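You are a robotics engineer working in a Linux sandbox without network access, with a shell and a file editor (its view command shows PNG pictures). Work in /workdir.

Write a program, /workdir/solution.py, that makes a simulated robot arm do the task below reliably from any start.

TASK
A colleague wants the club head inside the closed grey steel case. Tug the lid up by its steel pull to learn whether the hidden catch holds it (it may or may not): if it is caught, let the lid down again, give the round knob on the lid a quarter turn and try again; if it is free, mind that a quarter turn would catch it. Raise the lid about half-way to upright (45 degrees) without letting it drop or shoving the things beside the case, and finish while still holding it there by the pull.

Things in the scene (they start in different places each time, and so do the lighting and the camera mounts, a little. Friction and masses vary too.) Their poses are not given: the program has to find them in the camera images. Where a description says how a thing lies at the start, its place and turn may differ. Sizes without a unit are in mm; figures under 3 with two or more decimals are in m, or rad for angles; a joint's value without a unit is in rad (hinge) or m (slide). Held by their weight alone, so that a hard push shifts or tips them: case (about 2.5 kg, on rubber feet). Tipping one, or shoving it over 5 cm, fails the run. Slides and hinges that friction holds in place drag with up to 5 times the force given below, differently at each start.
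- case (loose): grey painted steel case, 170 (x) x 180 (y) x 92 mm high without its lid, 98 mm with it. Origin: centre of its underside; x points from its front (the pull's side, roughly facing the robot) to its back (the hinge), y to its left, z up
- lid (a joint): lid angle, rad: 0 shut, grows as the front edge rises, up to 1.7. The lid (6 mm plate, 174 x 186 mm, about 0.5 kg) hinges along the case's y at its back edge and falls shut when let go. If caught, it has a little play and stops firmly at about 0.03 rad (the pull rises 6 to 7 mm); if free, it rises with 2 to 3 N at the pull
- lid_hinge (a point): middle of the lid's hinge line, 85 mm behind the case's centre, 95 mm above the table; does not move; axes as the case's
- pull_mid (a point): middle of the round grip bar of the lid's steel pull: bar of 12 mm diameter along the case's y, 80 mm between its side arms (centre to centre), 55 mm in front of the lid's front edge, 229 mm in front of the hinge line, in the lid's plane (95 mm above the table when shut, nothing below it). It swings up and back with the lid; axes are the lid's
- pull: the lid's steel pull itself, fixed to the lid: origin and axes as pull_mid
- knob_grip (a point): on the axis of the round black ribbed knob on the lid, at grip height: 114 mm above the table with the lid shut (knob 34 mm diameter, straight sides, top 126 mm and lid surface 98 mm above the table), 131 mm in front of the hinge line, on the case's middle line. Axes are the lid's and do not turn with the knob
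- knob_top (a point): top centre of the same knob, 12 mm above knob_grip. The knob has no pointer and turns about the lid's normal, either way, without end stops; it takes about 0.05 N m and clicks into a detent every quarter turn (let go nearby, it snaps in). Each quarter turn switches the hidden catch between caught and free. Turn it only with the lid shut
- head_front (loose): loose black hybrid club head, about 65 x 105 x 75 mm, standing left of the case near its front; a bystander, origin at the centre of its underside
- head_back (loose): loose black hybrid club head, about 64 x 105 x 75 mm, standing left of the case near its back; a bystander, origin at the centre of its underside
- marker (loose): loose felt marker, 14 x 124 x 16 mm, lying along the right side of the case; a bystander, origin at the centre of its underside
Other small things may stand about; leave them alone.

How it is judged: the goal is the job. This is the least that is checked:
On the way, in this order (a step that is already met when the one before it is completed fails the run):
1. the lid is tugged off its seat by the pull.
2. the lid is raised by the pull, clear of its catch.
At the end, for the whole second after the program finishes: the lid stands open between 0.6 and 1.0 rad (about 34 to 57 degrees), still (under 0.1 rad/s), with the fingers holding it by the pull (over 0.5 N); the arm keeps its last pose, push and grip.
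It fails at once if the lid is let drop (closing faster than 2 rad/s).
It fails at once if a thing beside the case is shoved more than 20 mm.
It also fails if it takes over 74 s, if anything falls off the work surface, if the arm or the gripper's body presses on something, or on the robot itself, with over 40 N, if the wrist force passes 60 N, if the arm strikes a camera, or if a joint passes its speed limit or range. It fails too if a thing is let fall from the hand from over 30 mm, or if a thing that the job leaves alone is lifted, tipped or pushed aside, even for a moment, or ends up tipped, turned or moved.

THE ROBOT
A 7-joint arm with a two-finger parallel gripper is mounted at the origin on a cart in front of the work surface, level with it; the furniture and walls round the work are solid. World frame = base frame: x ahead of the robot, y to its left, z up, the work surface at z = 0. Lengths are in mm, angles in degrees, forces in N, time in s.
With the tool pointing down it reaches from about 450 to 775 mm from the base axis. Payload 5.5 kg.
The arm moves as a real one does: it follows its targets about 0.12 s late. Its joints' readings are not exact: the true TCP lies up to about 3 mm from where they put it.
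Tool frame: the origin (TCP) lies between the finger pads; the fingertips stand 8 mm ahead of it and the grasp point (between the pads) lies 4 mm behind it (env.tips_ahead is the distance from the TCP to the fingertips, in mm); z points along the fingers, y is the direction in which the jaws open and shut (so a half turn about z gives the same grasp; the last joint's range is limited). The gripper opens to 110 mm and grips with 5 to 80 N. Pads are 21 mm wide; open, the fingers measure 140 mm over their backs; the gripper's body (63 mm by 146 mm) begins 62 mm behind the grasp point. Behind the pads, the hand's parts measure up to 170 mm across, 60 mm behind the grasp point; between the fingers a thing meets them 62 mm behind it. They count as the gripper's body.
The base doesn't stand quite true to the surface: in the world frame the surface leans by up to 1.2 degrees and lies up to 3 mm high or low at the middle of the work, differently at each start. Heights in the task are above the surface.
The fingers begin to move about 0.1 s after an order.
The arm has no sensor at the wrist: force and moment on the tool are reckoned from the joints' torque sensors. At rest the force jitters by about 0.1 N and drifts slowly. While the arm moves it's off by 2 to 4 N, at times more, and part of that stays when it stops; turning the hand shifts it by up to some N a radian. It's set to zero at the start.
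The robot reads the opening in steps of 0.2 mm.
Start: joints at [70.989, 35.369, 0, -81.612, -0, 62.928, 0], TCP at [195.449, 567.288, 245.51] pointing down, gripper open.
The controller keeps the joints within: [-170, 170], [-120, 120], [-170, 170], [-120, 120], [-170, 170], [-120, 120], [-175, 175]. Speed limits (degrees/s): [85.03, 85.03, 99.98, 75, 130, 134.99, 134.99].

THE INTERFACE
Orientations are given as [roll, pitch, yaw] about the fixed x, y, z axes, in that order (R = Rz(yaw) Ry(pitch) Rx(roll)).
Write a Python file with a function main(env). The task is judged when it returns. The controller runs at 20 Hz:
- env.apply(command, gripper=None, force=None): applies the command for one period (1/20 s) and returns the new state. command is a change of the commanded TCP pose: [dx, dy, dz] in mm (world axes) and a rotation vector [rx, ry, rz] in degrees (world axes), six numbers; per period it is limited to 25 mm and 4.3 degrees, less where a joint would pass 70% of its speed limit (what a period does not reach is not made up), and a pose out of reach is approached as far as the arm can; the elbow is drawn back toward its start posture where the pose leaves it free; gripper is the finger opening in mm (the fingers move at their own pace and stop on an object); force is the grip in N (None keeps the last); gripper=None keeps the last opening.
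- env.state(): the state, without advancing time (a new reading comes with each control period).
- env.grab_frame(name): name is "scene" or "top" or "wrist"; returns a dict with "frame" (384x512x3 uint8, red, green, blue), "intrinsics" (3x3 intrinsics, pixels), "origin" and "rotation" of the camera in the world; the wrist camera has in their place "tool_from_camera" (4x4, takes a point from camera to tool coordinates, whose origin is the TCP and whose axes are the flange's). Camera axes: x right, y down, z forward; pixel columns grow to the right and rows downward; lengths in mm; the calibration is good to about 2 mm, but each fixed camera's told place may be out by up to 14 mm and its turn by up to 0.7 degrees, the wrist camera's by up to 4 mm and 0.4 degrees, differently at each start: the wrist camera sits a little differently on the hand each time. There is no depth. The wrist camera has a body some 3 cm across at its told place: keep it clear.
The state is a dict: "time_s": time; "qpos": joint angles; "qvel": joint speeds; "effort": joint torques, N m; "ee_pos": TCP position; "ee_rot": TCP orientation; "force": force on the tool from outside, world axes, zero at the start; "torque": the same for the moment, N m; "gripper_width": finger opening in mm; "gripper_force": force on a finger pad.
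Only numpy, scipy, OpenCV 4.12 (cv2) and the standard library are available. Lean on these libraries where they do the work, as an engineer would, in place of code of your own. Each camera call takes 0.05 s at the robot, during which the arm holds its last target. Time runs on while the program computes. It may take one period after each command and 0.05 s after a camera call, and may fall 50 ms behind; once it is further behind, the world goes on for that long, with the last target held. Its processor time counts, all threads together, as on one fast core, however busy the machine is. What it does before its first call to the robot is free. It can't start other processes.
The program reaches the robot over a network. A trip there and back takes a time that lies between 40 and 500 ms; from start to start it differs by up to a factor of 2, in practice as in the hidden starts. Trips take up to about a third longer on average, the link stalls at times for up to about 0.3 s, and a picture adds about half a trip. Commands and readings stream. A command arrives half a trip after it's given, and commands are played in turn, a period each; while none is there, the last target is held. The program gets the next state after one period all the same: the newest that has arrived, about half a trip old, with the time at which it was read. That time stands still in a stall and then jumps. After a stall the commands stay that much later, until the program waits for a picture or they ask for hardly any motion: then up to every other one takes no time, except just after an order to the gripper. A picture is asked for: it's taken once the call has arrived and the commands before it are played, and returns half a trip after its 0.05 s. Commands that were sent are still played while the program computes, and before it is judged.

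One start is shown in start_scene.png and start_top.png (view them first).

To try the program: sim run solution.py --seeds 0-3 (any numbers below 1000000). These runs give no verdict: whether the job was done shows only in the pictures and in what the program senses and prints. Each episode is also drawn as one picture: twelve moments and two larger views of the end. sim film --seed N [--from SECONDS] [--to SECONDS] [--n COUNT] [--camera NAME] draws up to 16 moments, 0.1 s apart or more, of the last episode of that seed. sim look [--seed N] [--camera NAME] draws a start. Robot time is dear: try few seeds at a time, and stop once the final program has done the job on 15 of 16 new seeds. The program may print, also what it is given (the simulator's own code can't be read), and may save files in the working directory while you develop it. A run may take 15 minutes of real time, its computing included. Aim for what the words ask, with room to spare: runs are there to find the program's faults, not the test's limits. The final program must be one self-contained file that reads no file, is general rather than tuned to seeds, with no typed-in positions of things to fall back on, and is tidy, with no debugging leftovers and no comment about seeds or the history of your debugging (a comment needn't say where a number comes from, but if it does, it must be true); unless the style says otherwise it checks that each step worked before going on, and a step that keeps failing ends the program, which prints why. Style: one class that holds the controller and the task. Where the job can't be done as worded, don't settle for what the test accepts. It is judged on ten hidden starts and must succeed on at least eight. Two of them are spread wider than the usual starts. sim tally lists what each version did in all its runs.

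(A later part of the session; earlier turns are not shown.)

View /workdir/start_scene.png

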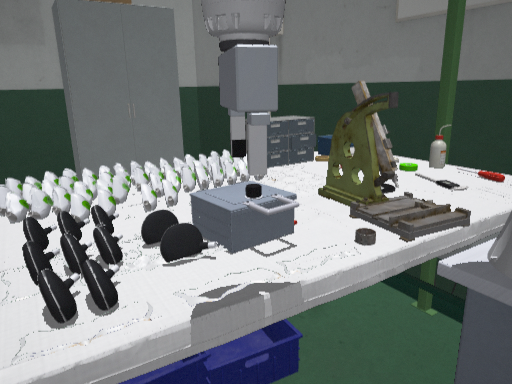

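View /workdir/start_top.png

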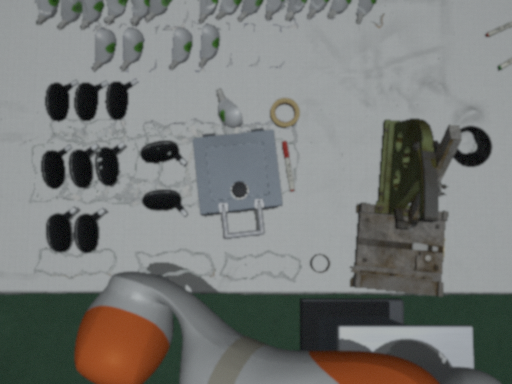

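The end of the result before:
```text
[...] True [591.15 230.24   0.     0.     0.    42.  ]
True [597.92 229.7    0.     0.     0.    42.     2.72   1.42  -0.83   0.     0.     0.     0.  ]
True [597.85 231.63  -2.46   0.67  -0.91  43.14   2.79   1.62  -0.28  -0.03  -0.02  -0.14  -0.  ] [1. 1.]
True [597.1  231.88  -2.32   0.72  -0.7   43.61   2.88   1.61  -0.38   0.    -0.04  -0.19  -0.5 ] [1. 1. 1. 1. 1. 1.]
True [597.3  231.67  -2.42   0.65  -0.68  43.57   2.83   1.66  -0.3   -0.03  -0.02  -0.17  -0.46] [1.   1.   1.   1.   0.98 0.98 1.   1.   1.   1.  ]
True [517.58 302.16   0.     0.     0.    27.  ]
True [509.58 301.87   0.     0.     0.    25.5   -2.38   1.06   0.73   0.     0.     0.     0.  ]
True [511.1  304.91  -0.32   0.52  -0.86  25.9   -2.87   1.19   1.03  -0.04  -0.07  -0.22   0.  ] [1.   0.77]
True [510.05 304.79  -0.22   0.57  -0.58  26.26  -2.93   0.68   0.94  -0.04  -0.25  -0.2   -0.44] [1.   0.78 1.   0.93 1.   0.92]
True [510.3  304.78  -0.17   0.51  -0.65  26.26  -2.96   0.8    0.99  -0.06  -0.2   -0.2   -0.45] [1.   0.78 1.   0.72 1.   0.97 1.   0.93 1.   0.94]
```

```bash
cd /workdir; sim run dev.py --seeds 2-3
cat > show.py <<'E'
import pickle,sys,numpy as np
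from scipy.spatial.transform import Rotation as R
np.set_printoptions(precision=2,suppress=True,linewidth=200,floatmode='fixed',sign=' ')
d=pickle.load(open(f'logs/{sys.argv[1]}.pkl','rb')); C=R.from_euler('xyz',d['params'][3:6],degrees=True).as_matrix(); o=d['params'][:3]
M={i:n for n,i in d['marks']}; on=False; k=int(sys.argv[2]) if len(sys.argv)>2 else 3
for i,(t,s) in enumerate(d['log']):
    if i in M: print('---',M[i]); on=M[i] in (sys.argv[3:] or ('grip','tug','raise_lid'))
    if on and i%k==0: print('%.2f'%s['time_s'],(t-o)@C,(s['ee_pos']-t)@C,'F',s['force']@C,'Tz %.2f w %.1f g %.1f'%(s['torque'][2],s['gripper_width'],s['gripper_force']))
E
```

```text
seed 2: ran (23.76 s)
  peaks (forces smoothed over 0.04 s; joint_speed as a share of its limit): {'wrist_N': 10.06, 'joint_speed': 0.45}
  printed:
      fit [511.06 304.83  -0.38   0.48  -0.8   25.88  -2.88   1.16   1.01  -0.04  -0.08  -0.21   0.  ] [1.   0.78]
      fit [510.29 304.84  -0.26   0.52  -0.66  26.34  -2.96   0.76   1.01  -0.06  -0.22  -0.19  -0.53] [1.   0.77 1.   0.86 1.   0.98]
    tug: +0.3 N beyond the lid's weight at 12.0 mm: free
    done: holding the lid at 45 degrees after 0 quarter turn(s)
    log 0 [ 29.58  39.62   1.   -77.43   1.52  87.07 -85.83]
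seed 3: ran (47.12 s, 0.1 s of it while the program computed)
  peaks (forces smoothed over 0.04 s; joint_speed as a share of its limit): {'wrist_N': 12.92, 'joint_speed': 0.48}
  printed:
      fit [518.94 280.76  -0.56  -0.48  -1.32  46.5    0.77   1.17   2.91   0.13   0.16  -0.01   0.  ] [0.98 0.96]
      fit [518.32 280.52  -0.55  -0.62  -1.13  46.96   0.73   0.96   2.88   0.12   0.07  -0.01  -0.5 ] [0.98 0.96 1.   0.94 0.98 1.  ]
    tug: +8.6 N beyond the lid's weight at 7.8 mm: caught
      fit [518.24 280.38  -0.55  -0.62  -1.13  46.94   0.73   0.96   2.88   0.12   0.07  -0.01  -0.5 ] [1.   0.96]
      fit [518.23 280.48  -0.55  -0.62  -1.13  46.94   0.73   0.96   2.88   0.12   0.07  -0.01  -0.5 ] [1.   0.96]
    tug: +0.5 N beyond the lid's weight at 12.0 mm: free
    done: holding the lid at 45 degrees after 1 quarter turn(s)
    log 1 [  31.82   38.2    -3.35  -79.97   -5.68   84.36 -105.83]
seed 2 drawn, picture: /workdir/pics/film_8_2.png
seed 3 drawn, picture: /workdir/pics/film_8_3.png
2 run
```

View /workdir/pics/film_8_3.png

```bash
cd /workdir; python3 show.py 1 3; python3 show.py 0 5
```

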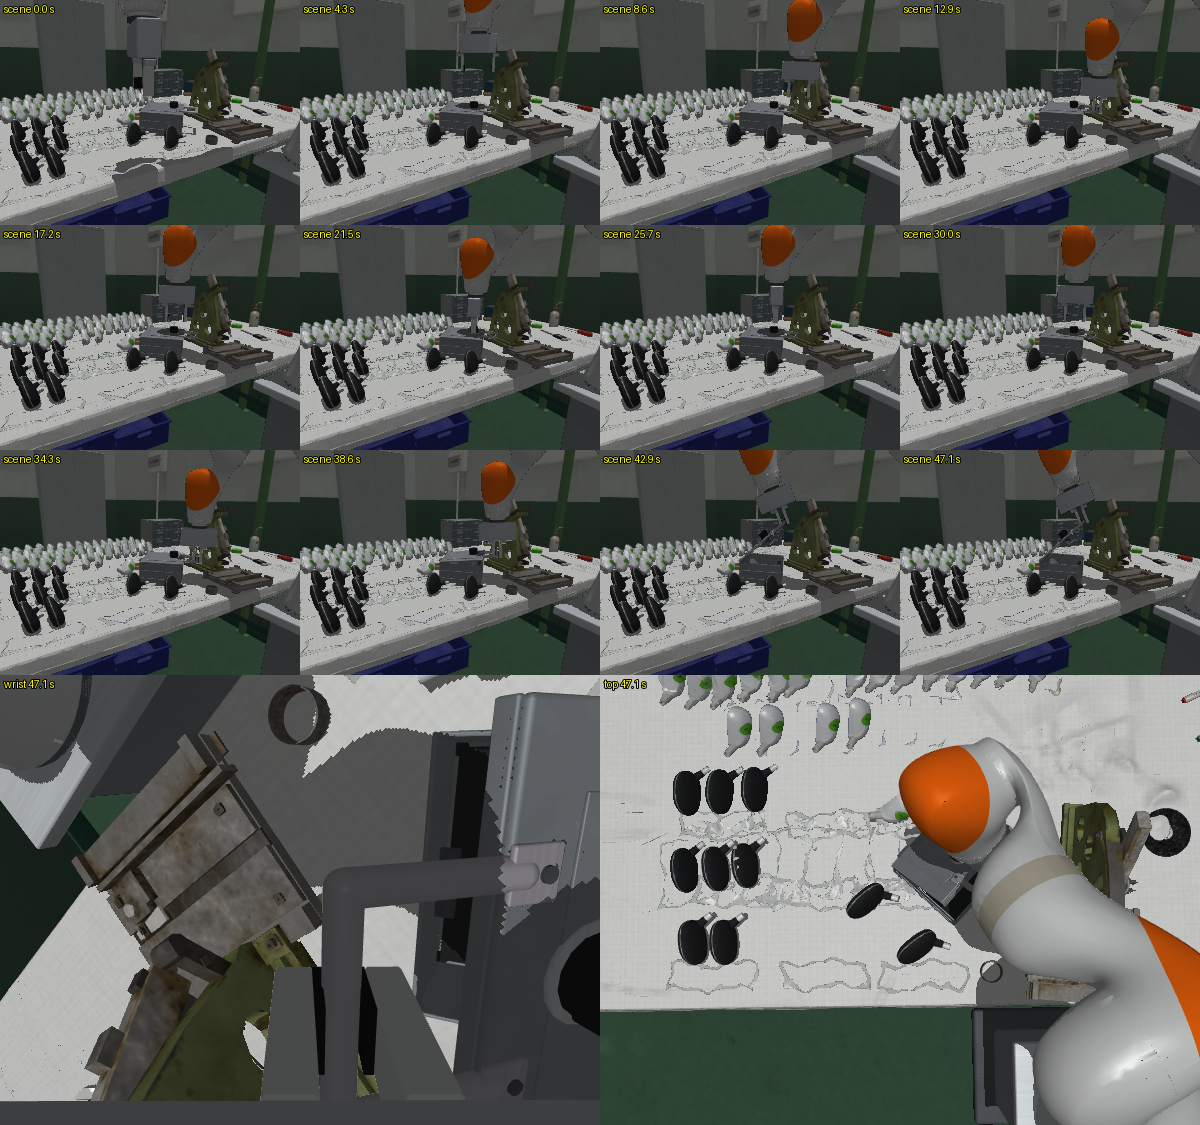

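```text
--- take_pull
--- release
--- grip
10.72 [-143.91   -0.09   89.00] [-0.01  0.00  0.05] F [-1.64  1.43 -1.48] Tz -0.08 w 42.1 g 0.0
10.86 [-143.91   -0.09   89.00] [ 0.00 -0.00  0.01] F [-1.47  1.53 -1.33] Tz -0.06 w 35.1 g 0.0
11.01 [-143.91   -0.09   89.00] [-0.05 -0.01 -0.00] F [-1.96  1.55 -0.83] Tz -0.06 w 11.4 g 20.0
--- tug
11.08 [-143.91   -0.09   89.04] [-0.06 -0.01 -0.05] F [-1.96  1.45 -0.93] Tz -0.07 w 11.4 g 20.0
11.31 [-143.92   -0.09   89.56] [-0.08  0.01 -0.55] F [-2.09  1.46 -1.75] Tz -0.08 w 11.4 g 20.0
11.47 [-143.92   -0.09   90.47] [-0.08  0.02 -1.11] F [-1.56  1.77 -4.78] Tz -0.07 w 11.4 g 20.0
11.61 [-143.93   -0.09   91.52] [-0.08  0.02 -1.40] F [-1.62  1.86 -4.78] Tz -0.08 w 11.4 g 20.0
11.77 [-143.93   -0.09   92.44] [-0.08  0.02 -1.25] F [-2.39  1.50 -4.95] Tz -0.11 w 11.4 g 20.0
11.91 [-143.94   -0.09   92.96] [-0.08  0.02 -0.87] F [-1.65  1.41 -5.85] Tz -0.09 w 11.4 g 20.0
12.06 [-143.94   -0.09   93.00] [-0.08  0.02 -0.25] F [-1.76  1.44 -5.14] Tz -0.08 w 11.4 g 20.0
12.22 [-143.94   -0.09   93.00] [-0.08  0.02 -0.07] F [-1.59  1.42 -5.80] Tz -0.07 w 11.4 g 20.0
12.36 [-143.94   -0.09   93.00] [-0.09  0.02 -0.06] F [-1.27  1.16 -5.53] Tz -0.07 w 11.4 g 20.0
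12.50 [-143.94   -0.09   93.00] [-0.08  0.02 -0.06] F [-1.50  1.32 -5.43] Tz -0.08 w 11.4 g 20.0
12.66 [-143.94   -0.09   93.00] [-0.07  0.02 -0.06] F [-1.34  1.27 -5.73] Tz -0.08 w 11.4 g 20.0
12.81 [-143.94   -0.09   93.50] [-0.08  0.01 -0.55] F [-1.33  1.33 -5.52] Tz -0.07 w 11.4 g 20.0
12.96 [-143.93   -0.09   94.25] [-0.09  0.03 -1.00] F [-1.24  1.08 -6.03] Tz -0.07 w 11.4 g 20.0
13.12 [-143.92   -0.09   95.00] [-0.09  0.02 -1.01] F [-1.60  1.54 -5.98] Tz -0.07 w 11.4 g 20.0
13.26 [-143.91   -0.09   95.75] [-0.09  0.02 -1.05] F [-1.90  1.22 -6.28] Tz -0.08 w 11.4 g 20.0
13.41 [-143.90   -0.09   96.50] [-0.09  0.03 -1.11] F [  0.41   1.04 -12.72] Tz -0.05 w 11.4 g 20.0
13.56 [-143.90   -0.09   96.75] [ 0.13  0.02 -0.60] F [  4.06   1.59 -13.68] Tz -0.04 w 11.4 g 20.0
13.71 [-143.90   -0.09   96.75] [ 0.30  0.02 -0.13] F [  5.47   1.18 -14.34] Tz -0.03 w 11.4 g 20.0
13.86 [-143.90   -0.09   96.75] [ 0.31  0.02 -0.09] F [  5.45   1.22 -14.21] Tz -0.04 w 11.4 g 20.0
14.02 [-143.90   -0.09   96.75] [ 0.31  0.01 -0.08] F [  5.60   1.29 -14.20] Tz -0.02 w 11.4 g 20.0
14.17 [-143.90   -0.09   96.75] [ 0.31  0.02 -0.09] F [  5.54   1.47 -14.24] Tz -0.04 w 11.4 g 20.0
14.31 [-143.90   -0.09   95.70] [ 0.32  0.01  0.95] F [  5.59   1.41 -14.22] Tz -0.04 w 11.4 g 20.0
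14.47 [-143.90   -0.09   93.32] [ 0.16  0.04  2.59] F [  1.59   1.17 -11.57] Tz -0.06 w 11.4 g 20.0
14.61 [-143.91   -0.09   90.75] [-0.06  0.03  3.27] F [-1.62  2.63 -4.38] Tz -0.10 w 11.4 g 20.0
14.76 [-143.91   -0.09   89.13] [-0.05  0.03  2.38] F [-2.12  2.66 -4.39] Tz -0.11 w 11.4 g 20.0
14.91 [-143.91   -0.09   89.00] [-0.06  0.03  0.56] F [-1.79  1.93 -3.81] Tz -0.10 w 11.4 g 20.0
14.93 [-143.91   -0.09   89.00] [-0.05  0.02  0.38] F [-1.72  1.70 -3.87] Tz -0.10 w 11.4 g 20.0
--- release
--- turn_knob
--- check_case
--- grip
18.96 [-46.07  -0.07 113.50] [-0.02  0.01  0.05] F [-0.58  1.25 -1.17] Tz -0.03 w 62.0 g 0.0
19.10 [-46.07  -0.07 113.50] [-0.00 -0.01  0.01] F [-0.64  1.09 -1.08] Tz -0.04 w 57.1 g 0.0
19.25 [-46.07  -0.07 113.50] [ 0.10 -0.01  0.02] F [ 0.61  1.28 -1.47] Tz -0.04 w 33.4 g 30.0
19.40 [-46.07  -0.07 113.50] [ 0.11 -0.00  0.02] F [ 0.43  1.27 -1.51] Tz -0.04 w 33.4 g 30.0
19.55 [-46.07  -0.07 113.50] [ 0.11  0.01  0.03] F [ 0.45  1.38 -1.35] Tz -0.02 w 33.4 g 30.0
19.70 [-46.07  -0.07 113.50] [ 0.11  0.01  0.02] F [ 1.24  1.53 -0.56] Tz 0.03 w 33.4 g 30.0
19.86 [-46.07  -0.07 113.50] [ 0.07  0.02  0.01] F [ 1.28  1.08 -0.11] Tz 0.03 w 33.4 g 30.0
20.00 [-46.07  -0.07 113.50] [ 0.04  0.03 -0.00] F [ 0.45  2.06  0.21] Tz 0.00 w 33.4 g 30.0
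20.15 [-46.07  -0.07 113.50] [ 0.03  0.02 -0.01] F [-1.25  0.88 -0.92] Tz 0.00 w 33.4 g 30.0
20.29 [-46.07  -0.07 113.50] [-0.00  0.03 -0.03] F [-0.79  1.50 -1.54] Tz -0.04 w 33.4 g 30.0
20.45 [-46.07  -0.07 113.50] [-0.02  0.05 -0.03] F [-0.09  1.02 -2.40] Tz -0.00 w 33.4 g 30.0
20.60 [-46.07  -0.07 113.50] [-0.03  0.06 -0.04] F [-0.53 -0.10 -1.30] Tz 0.02 w 33.4 g 30.0
20.76 [-46.07  -0.07 113.50] [-0.04  0.07 -0.04] F [-2.00  0.29 -1.77] Tz -0.02 w 33.4 g 30.0
20.90 [-46.07  -0.07 113.50] [-0.05  0.08 -0.05] F [-0.23 -0.44 -2.08] Tz 0.05 w 33.4 g 30.0
21.05 [-46.07  -0.07 113.50] [-0.06  0.09 -0.05] F [-0.82  0.28 -1.36] Tz -0.00 w 33.4 g 30.0
21.20 [-46.07  -0.07 113.50] [-0.06  0.10 -0.05] F [-0.40 -0.00 -1.55] Tz 0.03 w 33.4 g 30.0
21.35 [-46.07  -0.07 113.50] [-0.06  0.09 -0.06] F [-0.91 -0.67 -1.71] Tz 0.06 w 33.4 g 30.0
21.50 [-46.07  -0.07 113.50] [-0.04  0.09 -0.06] F [-0.65 -1.12 -2.61] Tz 0.10 w 33.4 g 30.0
21.65 [-46.07  -0.07 113.50] [-0.04  0.08 -0.05] F [-0.98 -0.97 -2.49] Tz 0.10 w 33.4 g 30.0
21.80 [-46.07  -0.07 113.50] [-0.04  0.10 -0.05] F [-0.71 -0.91 -2.20] Tz 0.11 w 33.4 g 30.0
21.95 [-46.07  -0.07 113.50] [-0.04  0.10 -0.05] F [-0.69 -0.82 -1.91] Tz 0.10 w 33.4 g 30.0
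22.09 [-46.07  -0.07 113.50] [-0.03  0.10 -0.04] F [-0.74 -0.74 -2.07] Tz 0.10 w 33.4 g 30.0
22.24 [-46.07  -0.07 113.50] [-0.02  0.10 -0.04] F [-0.59 -0.83 -1.89] Tz 0.10 w 33.4 g 30.0
22.40 [-46.07  -0.07 113.50] [-0.02  0.11 -0.04] F [-0.73 -0.61 -1.69] Tz 0.10 w 33.4 g 30.0
22.56 [-46.07  -0.07 113.50] [-0.01  0.11 -0.03] F [-0.59 -0.72 -1.40] Tz 0.10 w 33.4 g 30.0
22.70 [-46.07  -0.07 113.50] [-0.02  0.10 -0.03] F [-0.61 -0.51 -1.44] Tz 0.09 w 33.4 g 30.0
22.85 [-46.07  -0.07 113.50] [-0.01  0.10 -0.03] F [-0.40 -0.55 -1.22] Tz 0.11 w 33.4 g 30.0
22.99 [-46.07  -0.07 113.50] [-0.01  0.11 -0.03] F [-0.54 -0.50 -1.22] Tz 0.09 w 33.4 g 30.0
23.15 [-46.07  -0.07 113.50] [-0.01  0.11 -0.03] F [-0.46 -0.55 -1.35] Tz 0.10 w 33.4 g 30.0
23.30 [-46.07  -0.07 113.50] [-0.01  0.11 -0.02] F [-0.40 -0.76 -1.27] Tz 0.10 w 33.4 g 30.0
23.44 [-46.07  -0.07 113.50] [-0.01  0.11 -0.02] F [-0.28 -0.62 -0.94] Tz 0.10 w 33.4 g 30.0
23.61 [-46.07  -0.07 113.50] [-0.00  0.11 -0.02] F [-0.44 -0.64 -1.05] Tz 0.10 w 33.4 g 30.0
23.75 [-46.07  -0.07 113.50] [ 0.00  0.12 -0.02] F [-0.34 -0.37 -1.09] Tz 0.10 w 33.4 g 30.0
23.90 [-46.07  -0.07 113.50] [-0.00  0.11 -0.02] F [-0.30 -0.59 -0.80] Tz 0.09 w 33.4 g 30.0
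24.06 [-46.07  -0.07 113.50] [ 0.01  0.12 -0.01] F [-0.43 -0.30 -0.94] Tz 0.09 w 33.4 g 30.0
24.20 [-46.07  -0.07 113.50] [ 0.01  0.12 -0.01] F [-0.31 -0.41 -0.87] Tz 0.10 w 33.4 g 30.0
24.35 [-46.07  -0.07 113.50] [ 0.00  0.12 -0.01] F [-0.23 -0.35 -0.77] Tz 0.11 w 33.4 g 30.0
--- release
--- check_case
--- take_pull
--- release
--- grip
33.06 [-144.00    0.00   89.00] [-0.01 -0.00  0.01] F [-0.64  0.42 -0.07] Tz -0.04 w 42.1 g 0.0
33.20 [-144.00    0.00   89.00] [ 0.00 -0.00  0.00] F [-0.66  0.53 -0.05] Tz -0.03 w 27.8 g 0.0
33.35 [-144.00    0.00   89.00] [ 0.02  0.00  0.00] F [-0.40  0.56 -0.18] Tz -0.02 w 11.4 g 20.0
--- tug
33.49 [-144.00    0.00   89.15] [ 0.03  0.01 -0.15] F [-0.27  0.93 -0.17] Tz -0.03 w 11.4 g 20.0
33.65 [-144.00    0.00   89.83] [-0.00  0.00 -0.75] F [-0.09  0.71 -2.71] Tz -0.03 w 11.4 g 20.0
33.80 [-144.01    0.00   90.82] [ 0.01  0.02 -1.20] F [ 0.25  0.60 -3.35] Tz -0.03 w 11.4 g 20.0
33.95 [-144.02   -0.00   91.86] [ 0.00  0.01 -1.33] F [ 0.20  0.62 -4.03] Tz -0.01 w 11.4 g 20.0
34.11 [-144.02   -0.00   92.67] [-0.00  0.02 -1.07] F [-0.02  0.84 -4.12] Tz -0.03 w 11.4 g 20.0
34.25 [-144.02   -0.00   93.00] [ 0.00  0.02 -0.58] F [ 0.69  0.82 -4.35] Tz 0.00 w 11.4 g 20.0
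34.41 [-144.02   -0.00   93.00] [-0.00  0.02 -0.11] F [ 0.67  1.18 -4.33] Tz -0.01 w 11.4 g 20.0
34.55 [-144.02   -0.00   93.00] [-0.01  0.02 -0.05] F [ 0.91  0.70 -4.48] Tz -0.00 w 11.4 g 20.0
34.70 [-144.02   -0.00   93.00] [-0.01  0.00 -0.04] F [ 0.90  0.88 -4.51] Tz 0.00 w 11.4 g 20.0
34.86 [-144.02   -0.00   93.00] [-0.01  0.01 -0.04] F [ 0.98  0.86 -4.72] Tz 0.00 w 11.4 g 20.0
34.99 [-144.02   -0.00   93.00] [-0.00  0.01 -0.04] F [ 0.86  0.80 -4.62] Tz 0.00 w 11.4 g 20.0
35.15 [-144.02   -0.00   93.75] [-0.02  0.01 -0.77] F [ 0.94  0.87 -4.66] Tz 0.00 w 11.4 g 20.0
35.31 [-144.01    0.00   94.50] [-0.00  0.02 -0.93] F [-0.09  1.48 -4.59] Tz -0.04 w 11.4 g 20.0
35.46 [-144.00    0.00   95.25] [-0.01  0.02 -0.94] F [ 0.00  1.55 -4.12] Tz -0.05 w 11.4 g 20.0
35.60 [-143.99    0.00   96.00] [-0.01  0.03 -0.99] F [ 0.12  0.79 -4.52] Tz -0.03 w 11.4 g 20.0
35.75 [-143.98   -0.00   96.75] [-0.02  0.02 -0.99] F [-0.16 -0.28 -4.21] Tz -0.03 w 11.4 g 20.0
35.90 [-143.96    0.00   97.50] [-0.03  0.02 -0.99] F [ 0.28  0.26 -4.42] Tz -0.04 w 11.4 g 20.0
36.05 [-143.95   -0.00   98.25] [-0.04  0.02 -1.00] F [ 0.00  0.39 -5.21] Tz -0.03 w 11.4 g 20.0
36.21 [-143.93    0.00   99.00] [-0.03  0.02 -0.95] F [-0.68  1.25 -5.03] Tz -0.08 w 11.4 g 20.0
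36.35 [-143.90   -0.00   99.75] [-0.04  0.01 -0.99] F [-0.54  1.56 -4.83] Tz -0.08 w 11.4 g 20.0
36.50 [-143.88    0.00  100.50] [-0.05  0.01 -1.00] F [-0.26  1.69 -4.80] Tz -0.07 w 11.4 g 20.0
36.66 [-143.86   -0.00  101.00] [-0.04  0.02 -0.71] F [-0.37  1.26 -4.69] Tz -0.06 w 11.4 g 20.0
36.80 [-143.86   -0.00  101.00] [-0.01  0.03 -0.15] F [-0.43  0.85 -5.16] Tz -0.05 w 11.4 g 20.0
36.95 [-143.86   -0.00  101.00] [-0.01  0.02 -0.06] F [-0.40  1.11 -5.38] Tz -0.09 w 11.4 g 20.0
36.95 [-143.86   -0.00  101.00] [-0.01  0.02 -0.06] F [-0.40  1.11 -5.38] Tz -0.09 w 11.4 g 20.0
37.25 [-143.86   -0.00  101.00] [-0.02  0.02 -0.05] F [-0.42  0.82 -5.08] Tz -0.06 w 11.4 g 20.0
--- raise_lid
37.40 [-143.85   -0.00  101.14] [-0.02  0.02 -0.19] F [-0.42  0.83 -5.03] Tz -0.07 w 11.4 g 20.0
37.54 [-143.82    0.00  101.85] [-0.05  0.02 -0.79] F [-0.09  0.67 -5.17] Tz -0.05 w 11.4 g 20.0
37.71 [-143.77    0.00  103.13] [-0.08  0.01 -1.38] F [-0.68  0.70 -5.86] Tz -0.08 w 11.4 g 20.0
37.85 [-143.67    0.00  104.96] [-0.13  0.02 -2.07] F [-0.91  0.45 -5.73] Tz -0.08 w 11.4 g 20.0
38.00 [-143.53   -0.00  107.31] [-0.18  0.02 -2.67] F [-1.04  2.03 -5.83] Tz -0.12 w 11.4 g 20.0
38.16 [-143.33   -0.00  110.13] [-0.24  0.02 -3.09] F [-1.40  0.66 -5.69] Tz -0.12 w 11.4 g 20.0
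38.30 [-143.05    0.00  113.40] [-0.34  0.02 -3.76] F [-1.21 -0.53 -5.51] Tz -0.09 w 11.4 g 20.0
38.45 [-142.68   -0.00  117.08] [-0.44  0.03 -4.24] F [-1.16  0.46 -5.89] Tz -0.08 w 11.4 g 20.0
38.60 [-142.20   -0.00  121.14] [-0.57  0.04 -4.69] F [-0.59  0.49 -5.87] Tz -0.08 w 11.4 g 20.0
38.76 [-141.60   -0.00  125.54] [-0.69  0.03 -4.86] F [ 0.20  0.05 -6.40] Tz -0.04 w 11.4 g 20.0
38.90 [-140.86   -0.00  130.25] [-0.87  0.04 -5.46] F [-0.81  1.43 -6.25] Tz -0.08 w 11.4 g 20.0
39.05 [-139.96   -0.00  135.23] [-1.06  0.04 -5.78] F [-0.63  1.21 -4.97] Tz -0.06 w 11.4 g 20.0
39.19 [-138.90    0.00  140.44] [-1.31  0.04 -6.35] F [-0.70  0.59 -5.13] Tz -0.07 w 11.4 g 20.0
39.35 [-137.67   -0.00  145.85] [-1.47  0.05 -6.31] F [ 0.09  1.65 -5.79] Tz -0.05 w 11.4 g 20.0
39.50 [-136.25   -0.00  151.42] [-1.69  0.05 -6.50] F [-0.48  1.82 -6.13] Tz -0.06 w 11.4 g 20.0
39.65 [-134.65    0.00  157.12] [-1.92  0.05 -6.65] F [-1.47  1.37 -4.26] Tz -0.10 w 11.4 g 20.0
39.80 [-132.86   -0.00  162.90] [-2.15  0.05 -6.76] F [-2.85  1.55 -5.22] Tz -0.13 w 11.4 g 20.0
39.96 [-130.88    0.00  168.72] [-2.28  0.06 -6.51] F [-3.55  1.10 -4.94] Tz -0.15 w 11.4 g 20.0
40.10 [-128.72    0.00  174.56] [-2.62  0.06 -6.86] F [-2.38  1.31 -5.88] Tz -0.10 w 11.4 g 20.0
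40.26 [-126.39    0.00  180.38] [-2.72  0.06 -6.51] F [-2.50  1.35 -4.95] Tz -0.10 w 11.4 g 20.0
40.40 [-123.89   -0.00  186.14] [-3.05  0.06 -6.77] F [-3.71  1.05 -5.60] Tz -0.12 w 11.4 g 20.0
40.55 [-121.24   -0.00  191.80] [-3.25  0.06 -6.67] F [-4.35  1.03 -5.22] Tz -0.14 w 11.4 g 20.0
40.70 [-118.47   -0.00  197.35] [-3.43  0.06 -6.54] F [-4.97  3.21 -4.53] Tz -0.20 w 11.4 g 20.0
40.85 [-115.58   -0.00  202.74] [-3.58  0.06 -6.36] F [-4.10  2.80 -3.35] Tz -0.15 w 11.4 g 20.0
41.00 [-112.61    0.00  207.96] [-3.70  0.05 -6.15] F [-5.13  0.94 -4.09] Tz -0.13 w 11.4 g 20.0
41.10 [-109.59    0.00  212.96] [-4.79  0.06 -7.64] F [-4.98  2.07 -3.60] Tz -0.15 w 11.4 g 20.0
41.30 [-106.53   -0.00  217.74] [-4.10  0.05 -6.03] F [-5.27  1.47 -4.80] Tz -0.11 w 11.4 g 20.0
41.45 [-103.47    0.00  222.27] [-4.22  0.05 -5.86] F [-5.79  0.99 -3.34] Tz -0.11 w 11.4 g 20.0
41.61 [-100.45   -0.00  226.53] [-4.05  0.04 -5.27] F [-5.32  1.99 -2.37] Tz -0.11 w 11.4 g 20.0
41.75 [-97.50   0.00 230.51] [-4.16  0.05 -5.16] F [-7.28  1.48 -1.92] Tz -0.17 w 11.4 g 20.0
41.90 [-94.65  -0.00 234.18] [-4.05  0.04 -4.76] F [-8.03  1.70 -0.11] Tz -0.19 w 11.4 g 20.0
42.05 [-91.94   0.00 237.53] [-3.90  0.04 -4.34] F [-8.30  0.96 -2.17] Tz -0.16 w 11.4 g 20.0
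42.20 [-89.40  -0.00 240.55] [-3.70  0.04 -3.91] F [-8.95  1.29 -1.35] Tz -0.19 w 11.4 g 20.0
42.34 [-87.08  -0.00 243.23] [-3.60  0.03 -3.62] F [-7.52  1.73 -1.29] Tz -0.13 w 11.4 g 20.0
42.51 [-85.00   0.00 245.56] [-3.04  0.03 -2.85] F [-7.84  1.44 -0.95] Tz -0.13 w 11.4 g 20.0
42.65 [-83.20   0.00 247.52] [-2.83  0.03 -2.53] F [-7.86  2.21 -0.34] Tz -0.14 w 11.4 g 20.0
42.81 [-81.71   0.00 249.11] [-2.35  0.03 -1.94] F [-8.31  1.81  0.20] Tz -0.16 w 11.4 g 20.0
42.96 [-80.58   0.00 250.30] [-1.94  0.02 -1.45] F [-9.43  2.01  0.40] Tz -0.20 w 11.4 g 20.0
43.10 [-79.82   0.00 251.09] [-1.56  0.02 -1.02] F [-8.82  1.50 -0.25] Tz -0.15 w 11.4 g 20.0
43.25 [-79.46   0.00 251.45] [-1.06  0.02 -0.49] F [-9.10  1.76  1.87] Tz -0.16 w 11.4 g 20.0
43.40 [-79.44   0.00 251.48] [-0.63  0.02 -0.03] F [-9.75  1.63  2.11] Tz -0.18 w 11.4 g 20.0
43.55 [-79.44   0.00 251.48] [-0.52  0.01  0.09] F [-9.44  1.86  2.04] Tz -0.18 w 11.4 g 20.0
43.70 [-79.44   0.00 251.48] [-0.51  0.02  0.10] F [-9.45  1.82  1.92] Tz -0.18 w 11.4 g 20.0
43.85 [-79.44   0.00 251.48] [-0.50  0.02  0.10] F [-9.43  1.75  2.16] Tz -0.19 w 11.4 g 20.0
44.00 [-79.44   0.00 251.48] [-0.51  0.02  0.10] F [-9.46  1.84  2.04] Tz -0.20 w 11.4 g 20.0
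44.15 [-79.44   0.00 251.48] [-0.50  0.01  0.11] F [-9.50  1.83  1.93] Tz -0.20 w 11.4 g 20.0
44.30 [-79.44   0.00 251.48] [-0.50  0.02  0.11] F [-9.38  1.84  1.86] Tz -0.18 w 11.4 g 20.0
44.45 [-79.44   0.00 251.48] [-0.50  0.01  0.10] F [-9.62  1.96  1.90] Tz -0.20 w 11.4 g 20.0
44.60 [-79.44   0.00 251.48] [-0.50  0.02  0.10] F [-9.66  1.80  1.95] Tz -0.18 w 11.4 g 20.0
44.75 [-79.44   0.00 251.48] [-0.50  0.02  0.10] F [-9.42  1.78  1.91] Tz -0.20 w 11.4 g 20.0
44.90 [-79.44   0.00 251.48] [-0.50  0.02  0.10] F [-9.40  2.00  1.82] Tz -0.21 w 11.4 g 20.0
45.05 [-79.44   0.00 251.48] [-0.50  0.02  0.10] F [-9.58  2.01  2.01] Tz -0.20 w 11.4 g 20.0
45.20 [-79.44   0.00 251.48] [-0.50  0.02  0.10] F [-9.57  1.91  1.91] Tz -0.18 w 11.4 g 20.0
45.36 [-79.44   0.00 251.48] [-0.51  0.01  0.10] F [-9.50  1.86  1.77] Tz -0.19 w 11.4 g 20.0
--- take_pull
--- release
--- grip
9.73 [-144.00    0.00   89.00] [ 0.00 -0.00  0.01] F [-0.81  0.26  1.25] Tz -0.02 w 42.1 g 0.0
10.00 [-144.00    0.00   89.00] [-0.10 -0.01 -0.01] F [-2.16  0.27  1.78] Tz 0.01 w 11.4 g 20.0
--- tug
10.25 [-144.00    0.00   89.56] [-0.12 -0.01 -0.56] F [-2.25  0.09  1.04] Tz 0.01 w 11.4 g 20.0
10.49 [-144.01    0.00   91.18] [-0.12 -0.02 -1.50] F [-1.95 -0.07 -2.79] Tz 0.02 w 11.4 g 20.0
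10.74 [-144.02    0.00   92.67] [-0.12 -0.04 -1.38] F [-0.24 -0.28 -3.24] Tz 0.00 w 11.4 g 20.0
10.99 [-144.02    0.00   93.00] [-0.13 -0.04 -0.34] F [-0.32 -1.76 -3.57] Tz 0.09 w 11.4 g 20.0
11.24 [-144.02    0.00   93.00] [-0.12 -0.06 -0.07] F [-0.36 -1.67 -3.21] Tz 0.07 w 11.4 g 20.0
11.49 [-144.02    0.00   93.00] [-0.12 -0.06 -0.07] F [-0.43 -1.59 -3.35] Tz 0.09 w 11.4 g 20.0
11.74 [-144.02   -0.00   93.50] [-0.13 -0.06 -0.57] F [-0.41 -1.66 -3.31] Tz 0.08 w 11.4 g 20.0
11.98 [-144.01    0.00   94.75] [-0.14 -0.05 -0.97] F [ 0.04 -1.43 -2.76] Tz 0.06 w 11.4 g 20.0
12.25 [-143.99    0.00   96.00] [-0.14 -0.05 -0.90] F [ 0.53 -1.16 -3.73] Tz 0.05 w 11.4 g 20.0
12.50 [-143.97    0.00   97.25] [-0.15 -0.04 -0.90] F [ 0.55 -1.68 -4.03] Tz 0.07 w 11.4 g 20.0
12.75 [-143.94    0.00   98.50] [-0.15 -0.05 -0.90] F [ 0.11 -1.25 -3.80] Tz 0.05 w 11.4 g 20.0
12.98 [-143.90   -0.00   99.75] [-0.16 -0.05 -0.98] F [-0.40 -1.12 -3.80] Tz 0.04 w 11.4 g 20.0
13.24 [-143.86   -0.00  101.00] [-0.16 -0.05 -0.94] F [-0.75 -0.94 -3.88] Tz 0.04 w 11.4 g 20.0
13.50 [-143.86   -0.00  101.00] [-0.13 -0.06 -0.10] F [-0.76 -1.16 -3.49] Tz 0.04 w 11.4 g 20.0
13.74 [-143.86   -0.00  101.00] [-0.14 -0.07 -0.08] F [-0.64 -1.20 -3.68] Tz 0.04 w 11.4 g 20.0
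--- raise_lid
13.99 [-143.86    0.00  101.03] [-0.13 -0.07 -0.11] F [-0.47 -1.18 -3.62] Tz 0.04 w 11.4 g 20.0
14.24 [-143.81    0.00  102.21] [-0.18 -0.06 -1.02] F [-0.13 -1.13 -3.94] Tz 0.03 w 11.4 g 20.0
14.48 [-143.67    0.00  104.96] [-0.25 -0.06 -2.18] F [ 0.41 -0.84 -3.95] Tz 0.03 w 11.4 g 20.0
14.75 [-143.40   -0.00  109.14] [-0.34 -0.01 -2.95] F [ 1.21  0.20 -5.10] Tz -0.04 w 11.4 g 20.0
15.00 [-142.94   -0.00  114.58] [-0.48 -0.02 -3.77] F [ 0.43  1.38 -4.33] Tz -0.10 w 11.4 g 20.0
15.24 [-142.20   -0.00  121.14] [-0.68 -0.04 -4.71] F [ 0.28  0.34 -4.17] Tz -0.04 w 11.4 g 20.0
15.49 [-141.12    0.00  128.65] [-0.94 -0.04 -5.37] F [ 0.73  0.98 -2.39] Tz -0.08 w 11.4 g 20.0
15.75 [-139.63    0.00  136.94] [-1.19 -0.06 -5.63] F [-1.30  0.18 -4.77] Tz -0.03 w 11.4 g 20.0
15.99 [-137.67    0.00  145.85] [-1.59 -0.07 -6.33] F [-0.73 -0.12 -2.34] Tz -0.02 w 11.4 g 20.0
16.25 [-135.21    0.00  155.21] [-1.88 -0.08 -6.32] F [-0.17 -1.76 -4.39] Tz 0.09 w 11.4 g 20.0
16.49 [-132.22   -0.00  164.84] [-2.34 -0.10 -6.80] F [-0.58 -1.62 -3.40] Tz 0.08 w 11.4 g 20.0
16.75 [-128.72    0.00  174.56] [-2.61 -0.12 -6.53] F [-2.72 -2.40 -4.18] Tz 0.12 w 11.4 g 20.0
16.99 [-124.74   -0.00  184.23] [-3.69 -0.16 -8.38] F [-2.71 -2.72 -3.32] Tz 0.14 w 11.4 g 20.0
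17.19 [-120.33   -0.00  193.67] [ -6.01  -0.17 -12.60] F [-2.53 -1.95 -4.37] Tz 0.07 w 11.4 g 20.0
17.50 [-115.58    0.00  202.74] [ -5.50  -0.19 -10.06] F [-3.01 -3.45 -3.68] Tz 0.19 w 11.4 g 20.0
17.75 [-110.60    0.00  211.32] [-5.80 -0.21 -9.51] F [-3.62 -2.33 -2.95] Tz 0.15 w 11.4 g 20.0
18.00 [-105.51   -0.00  219.28] [-5.96 -0.21 -8.83] F [-4.04 -3.07 -1.86] Tz 0.21 w 11.4 g 20.0
18.25 [-100.45    0.00  226.53] [-5.96 -0.22 -8.04] F [-4.57 -2.31  0.49] Tz 0.19 w 11.4 g 20.0
18.49 [-95.59  -0.00 232.99] [-5.96 -0.23 -7.37] F [-6.11 -2.71 -0.37] Tz 0.21 w 11.4 g 20.0
18.74 [-91.07   0.00 238.58] [-5.59 -0.23 -6.37] F [-6.07 -2.65  0.05] Tz 0.23 w 11.4 g 20.0
18.97 [-87.08   0.00 243.23] [-5.48 -0.24 -5.84] F [-6.42 -1.83  0.87] Tz 0.19 w 11.4 g 20.0
19.24 [-83.76   0.00 246.91] [-4.30 -0.25 -4.18] F [-6.78 -2.90  1.80] Tz 0.28 w 11.4 g 20.0
19.50 [-81.30   0.00 249.55] [-3.28 -0.27 -2.89] F [-6.47 -3.66  1.49] Tz 0.32 w 11.4 g 20.0
19.74 [-79.82  -0.00 251.09] [-2.28 -0.27 -1.74] F [-7.82 -4.01  2.22] Tz 0.37 w 11.4 g 20.0
20.00 [-79.44  -0.00 251.48] [-1.02 -0.27 -0.40] F [-7.03 -3.55  1.58] Tz 0.34 w 11.4 g 20.0
20.24 [-79.44  -0.00 251.48] [-0.54 -0.27  0.11] F [-8.11 -3.56  1.36] Tz 0.35 w 11.4 g 20.0
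20.50 [-79.44  -0.00 251.48] [-0.52 -0.27  0.13] F [-7.99 -3.63  1.33] Tz 0.35 w 11.4 g 20.0
20.75 [-79.44  -0.00 251.48] [-0.53 -0.27  0.12] F [-8.07 -3.55  1.25] Tz 0.36 w 11.4 g 20.0
20.99 [-79.44  -0.00 251.48] [-0.52 -0.27  0.13] F [-8.15 -3.64  1.16] Tz 0.35 w 11.4 g 20.0
21.25 [-79.44  -0.00 251.48] [-0.52 -0.27  0.13] F [-7.99 -3.70  1.21] Tz 0.36 w 11.4 g 20.0
21.50 [-79.44  -0.00 251.48] [-0.52 -0.27  0.13] F [-7.87 -3.54  1.37] Tz 0.35 w 11.4 g 20.0
21.74 [-79.44  -0.00 251.48] [-0.52 -0.28  0.13] F [-7.99 -3.64  1.22] Tz 0.35 w 11.4 g 20.0
22.00 [-79.44  -0.00 251.48] [-0.52 -0.27  0.13] F [-7.99 -3.69  1.47] Tz 0.36 w 11.4 g 20.0
```

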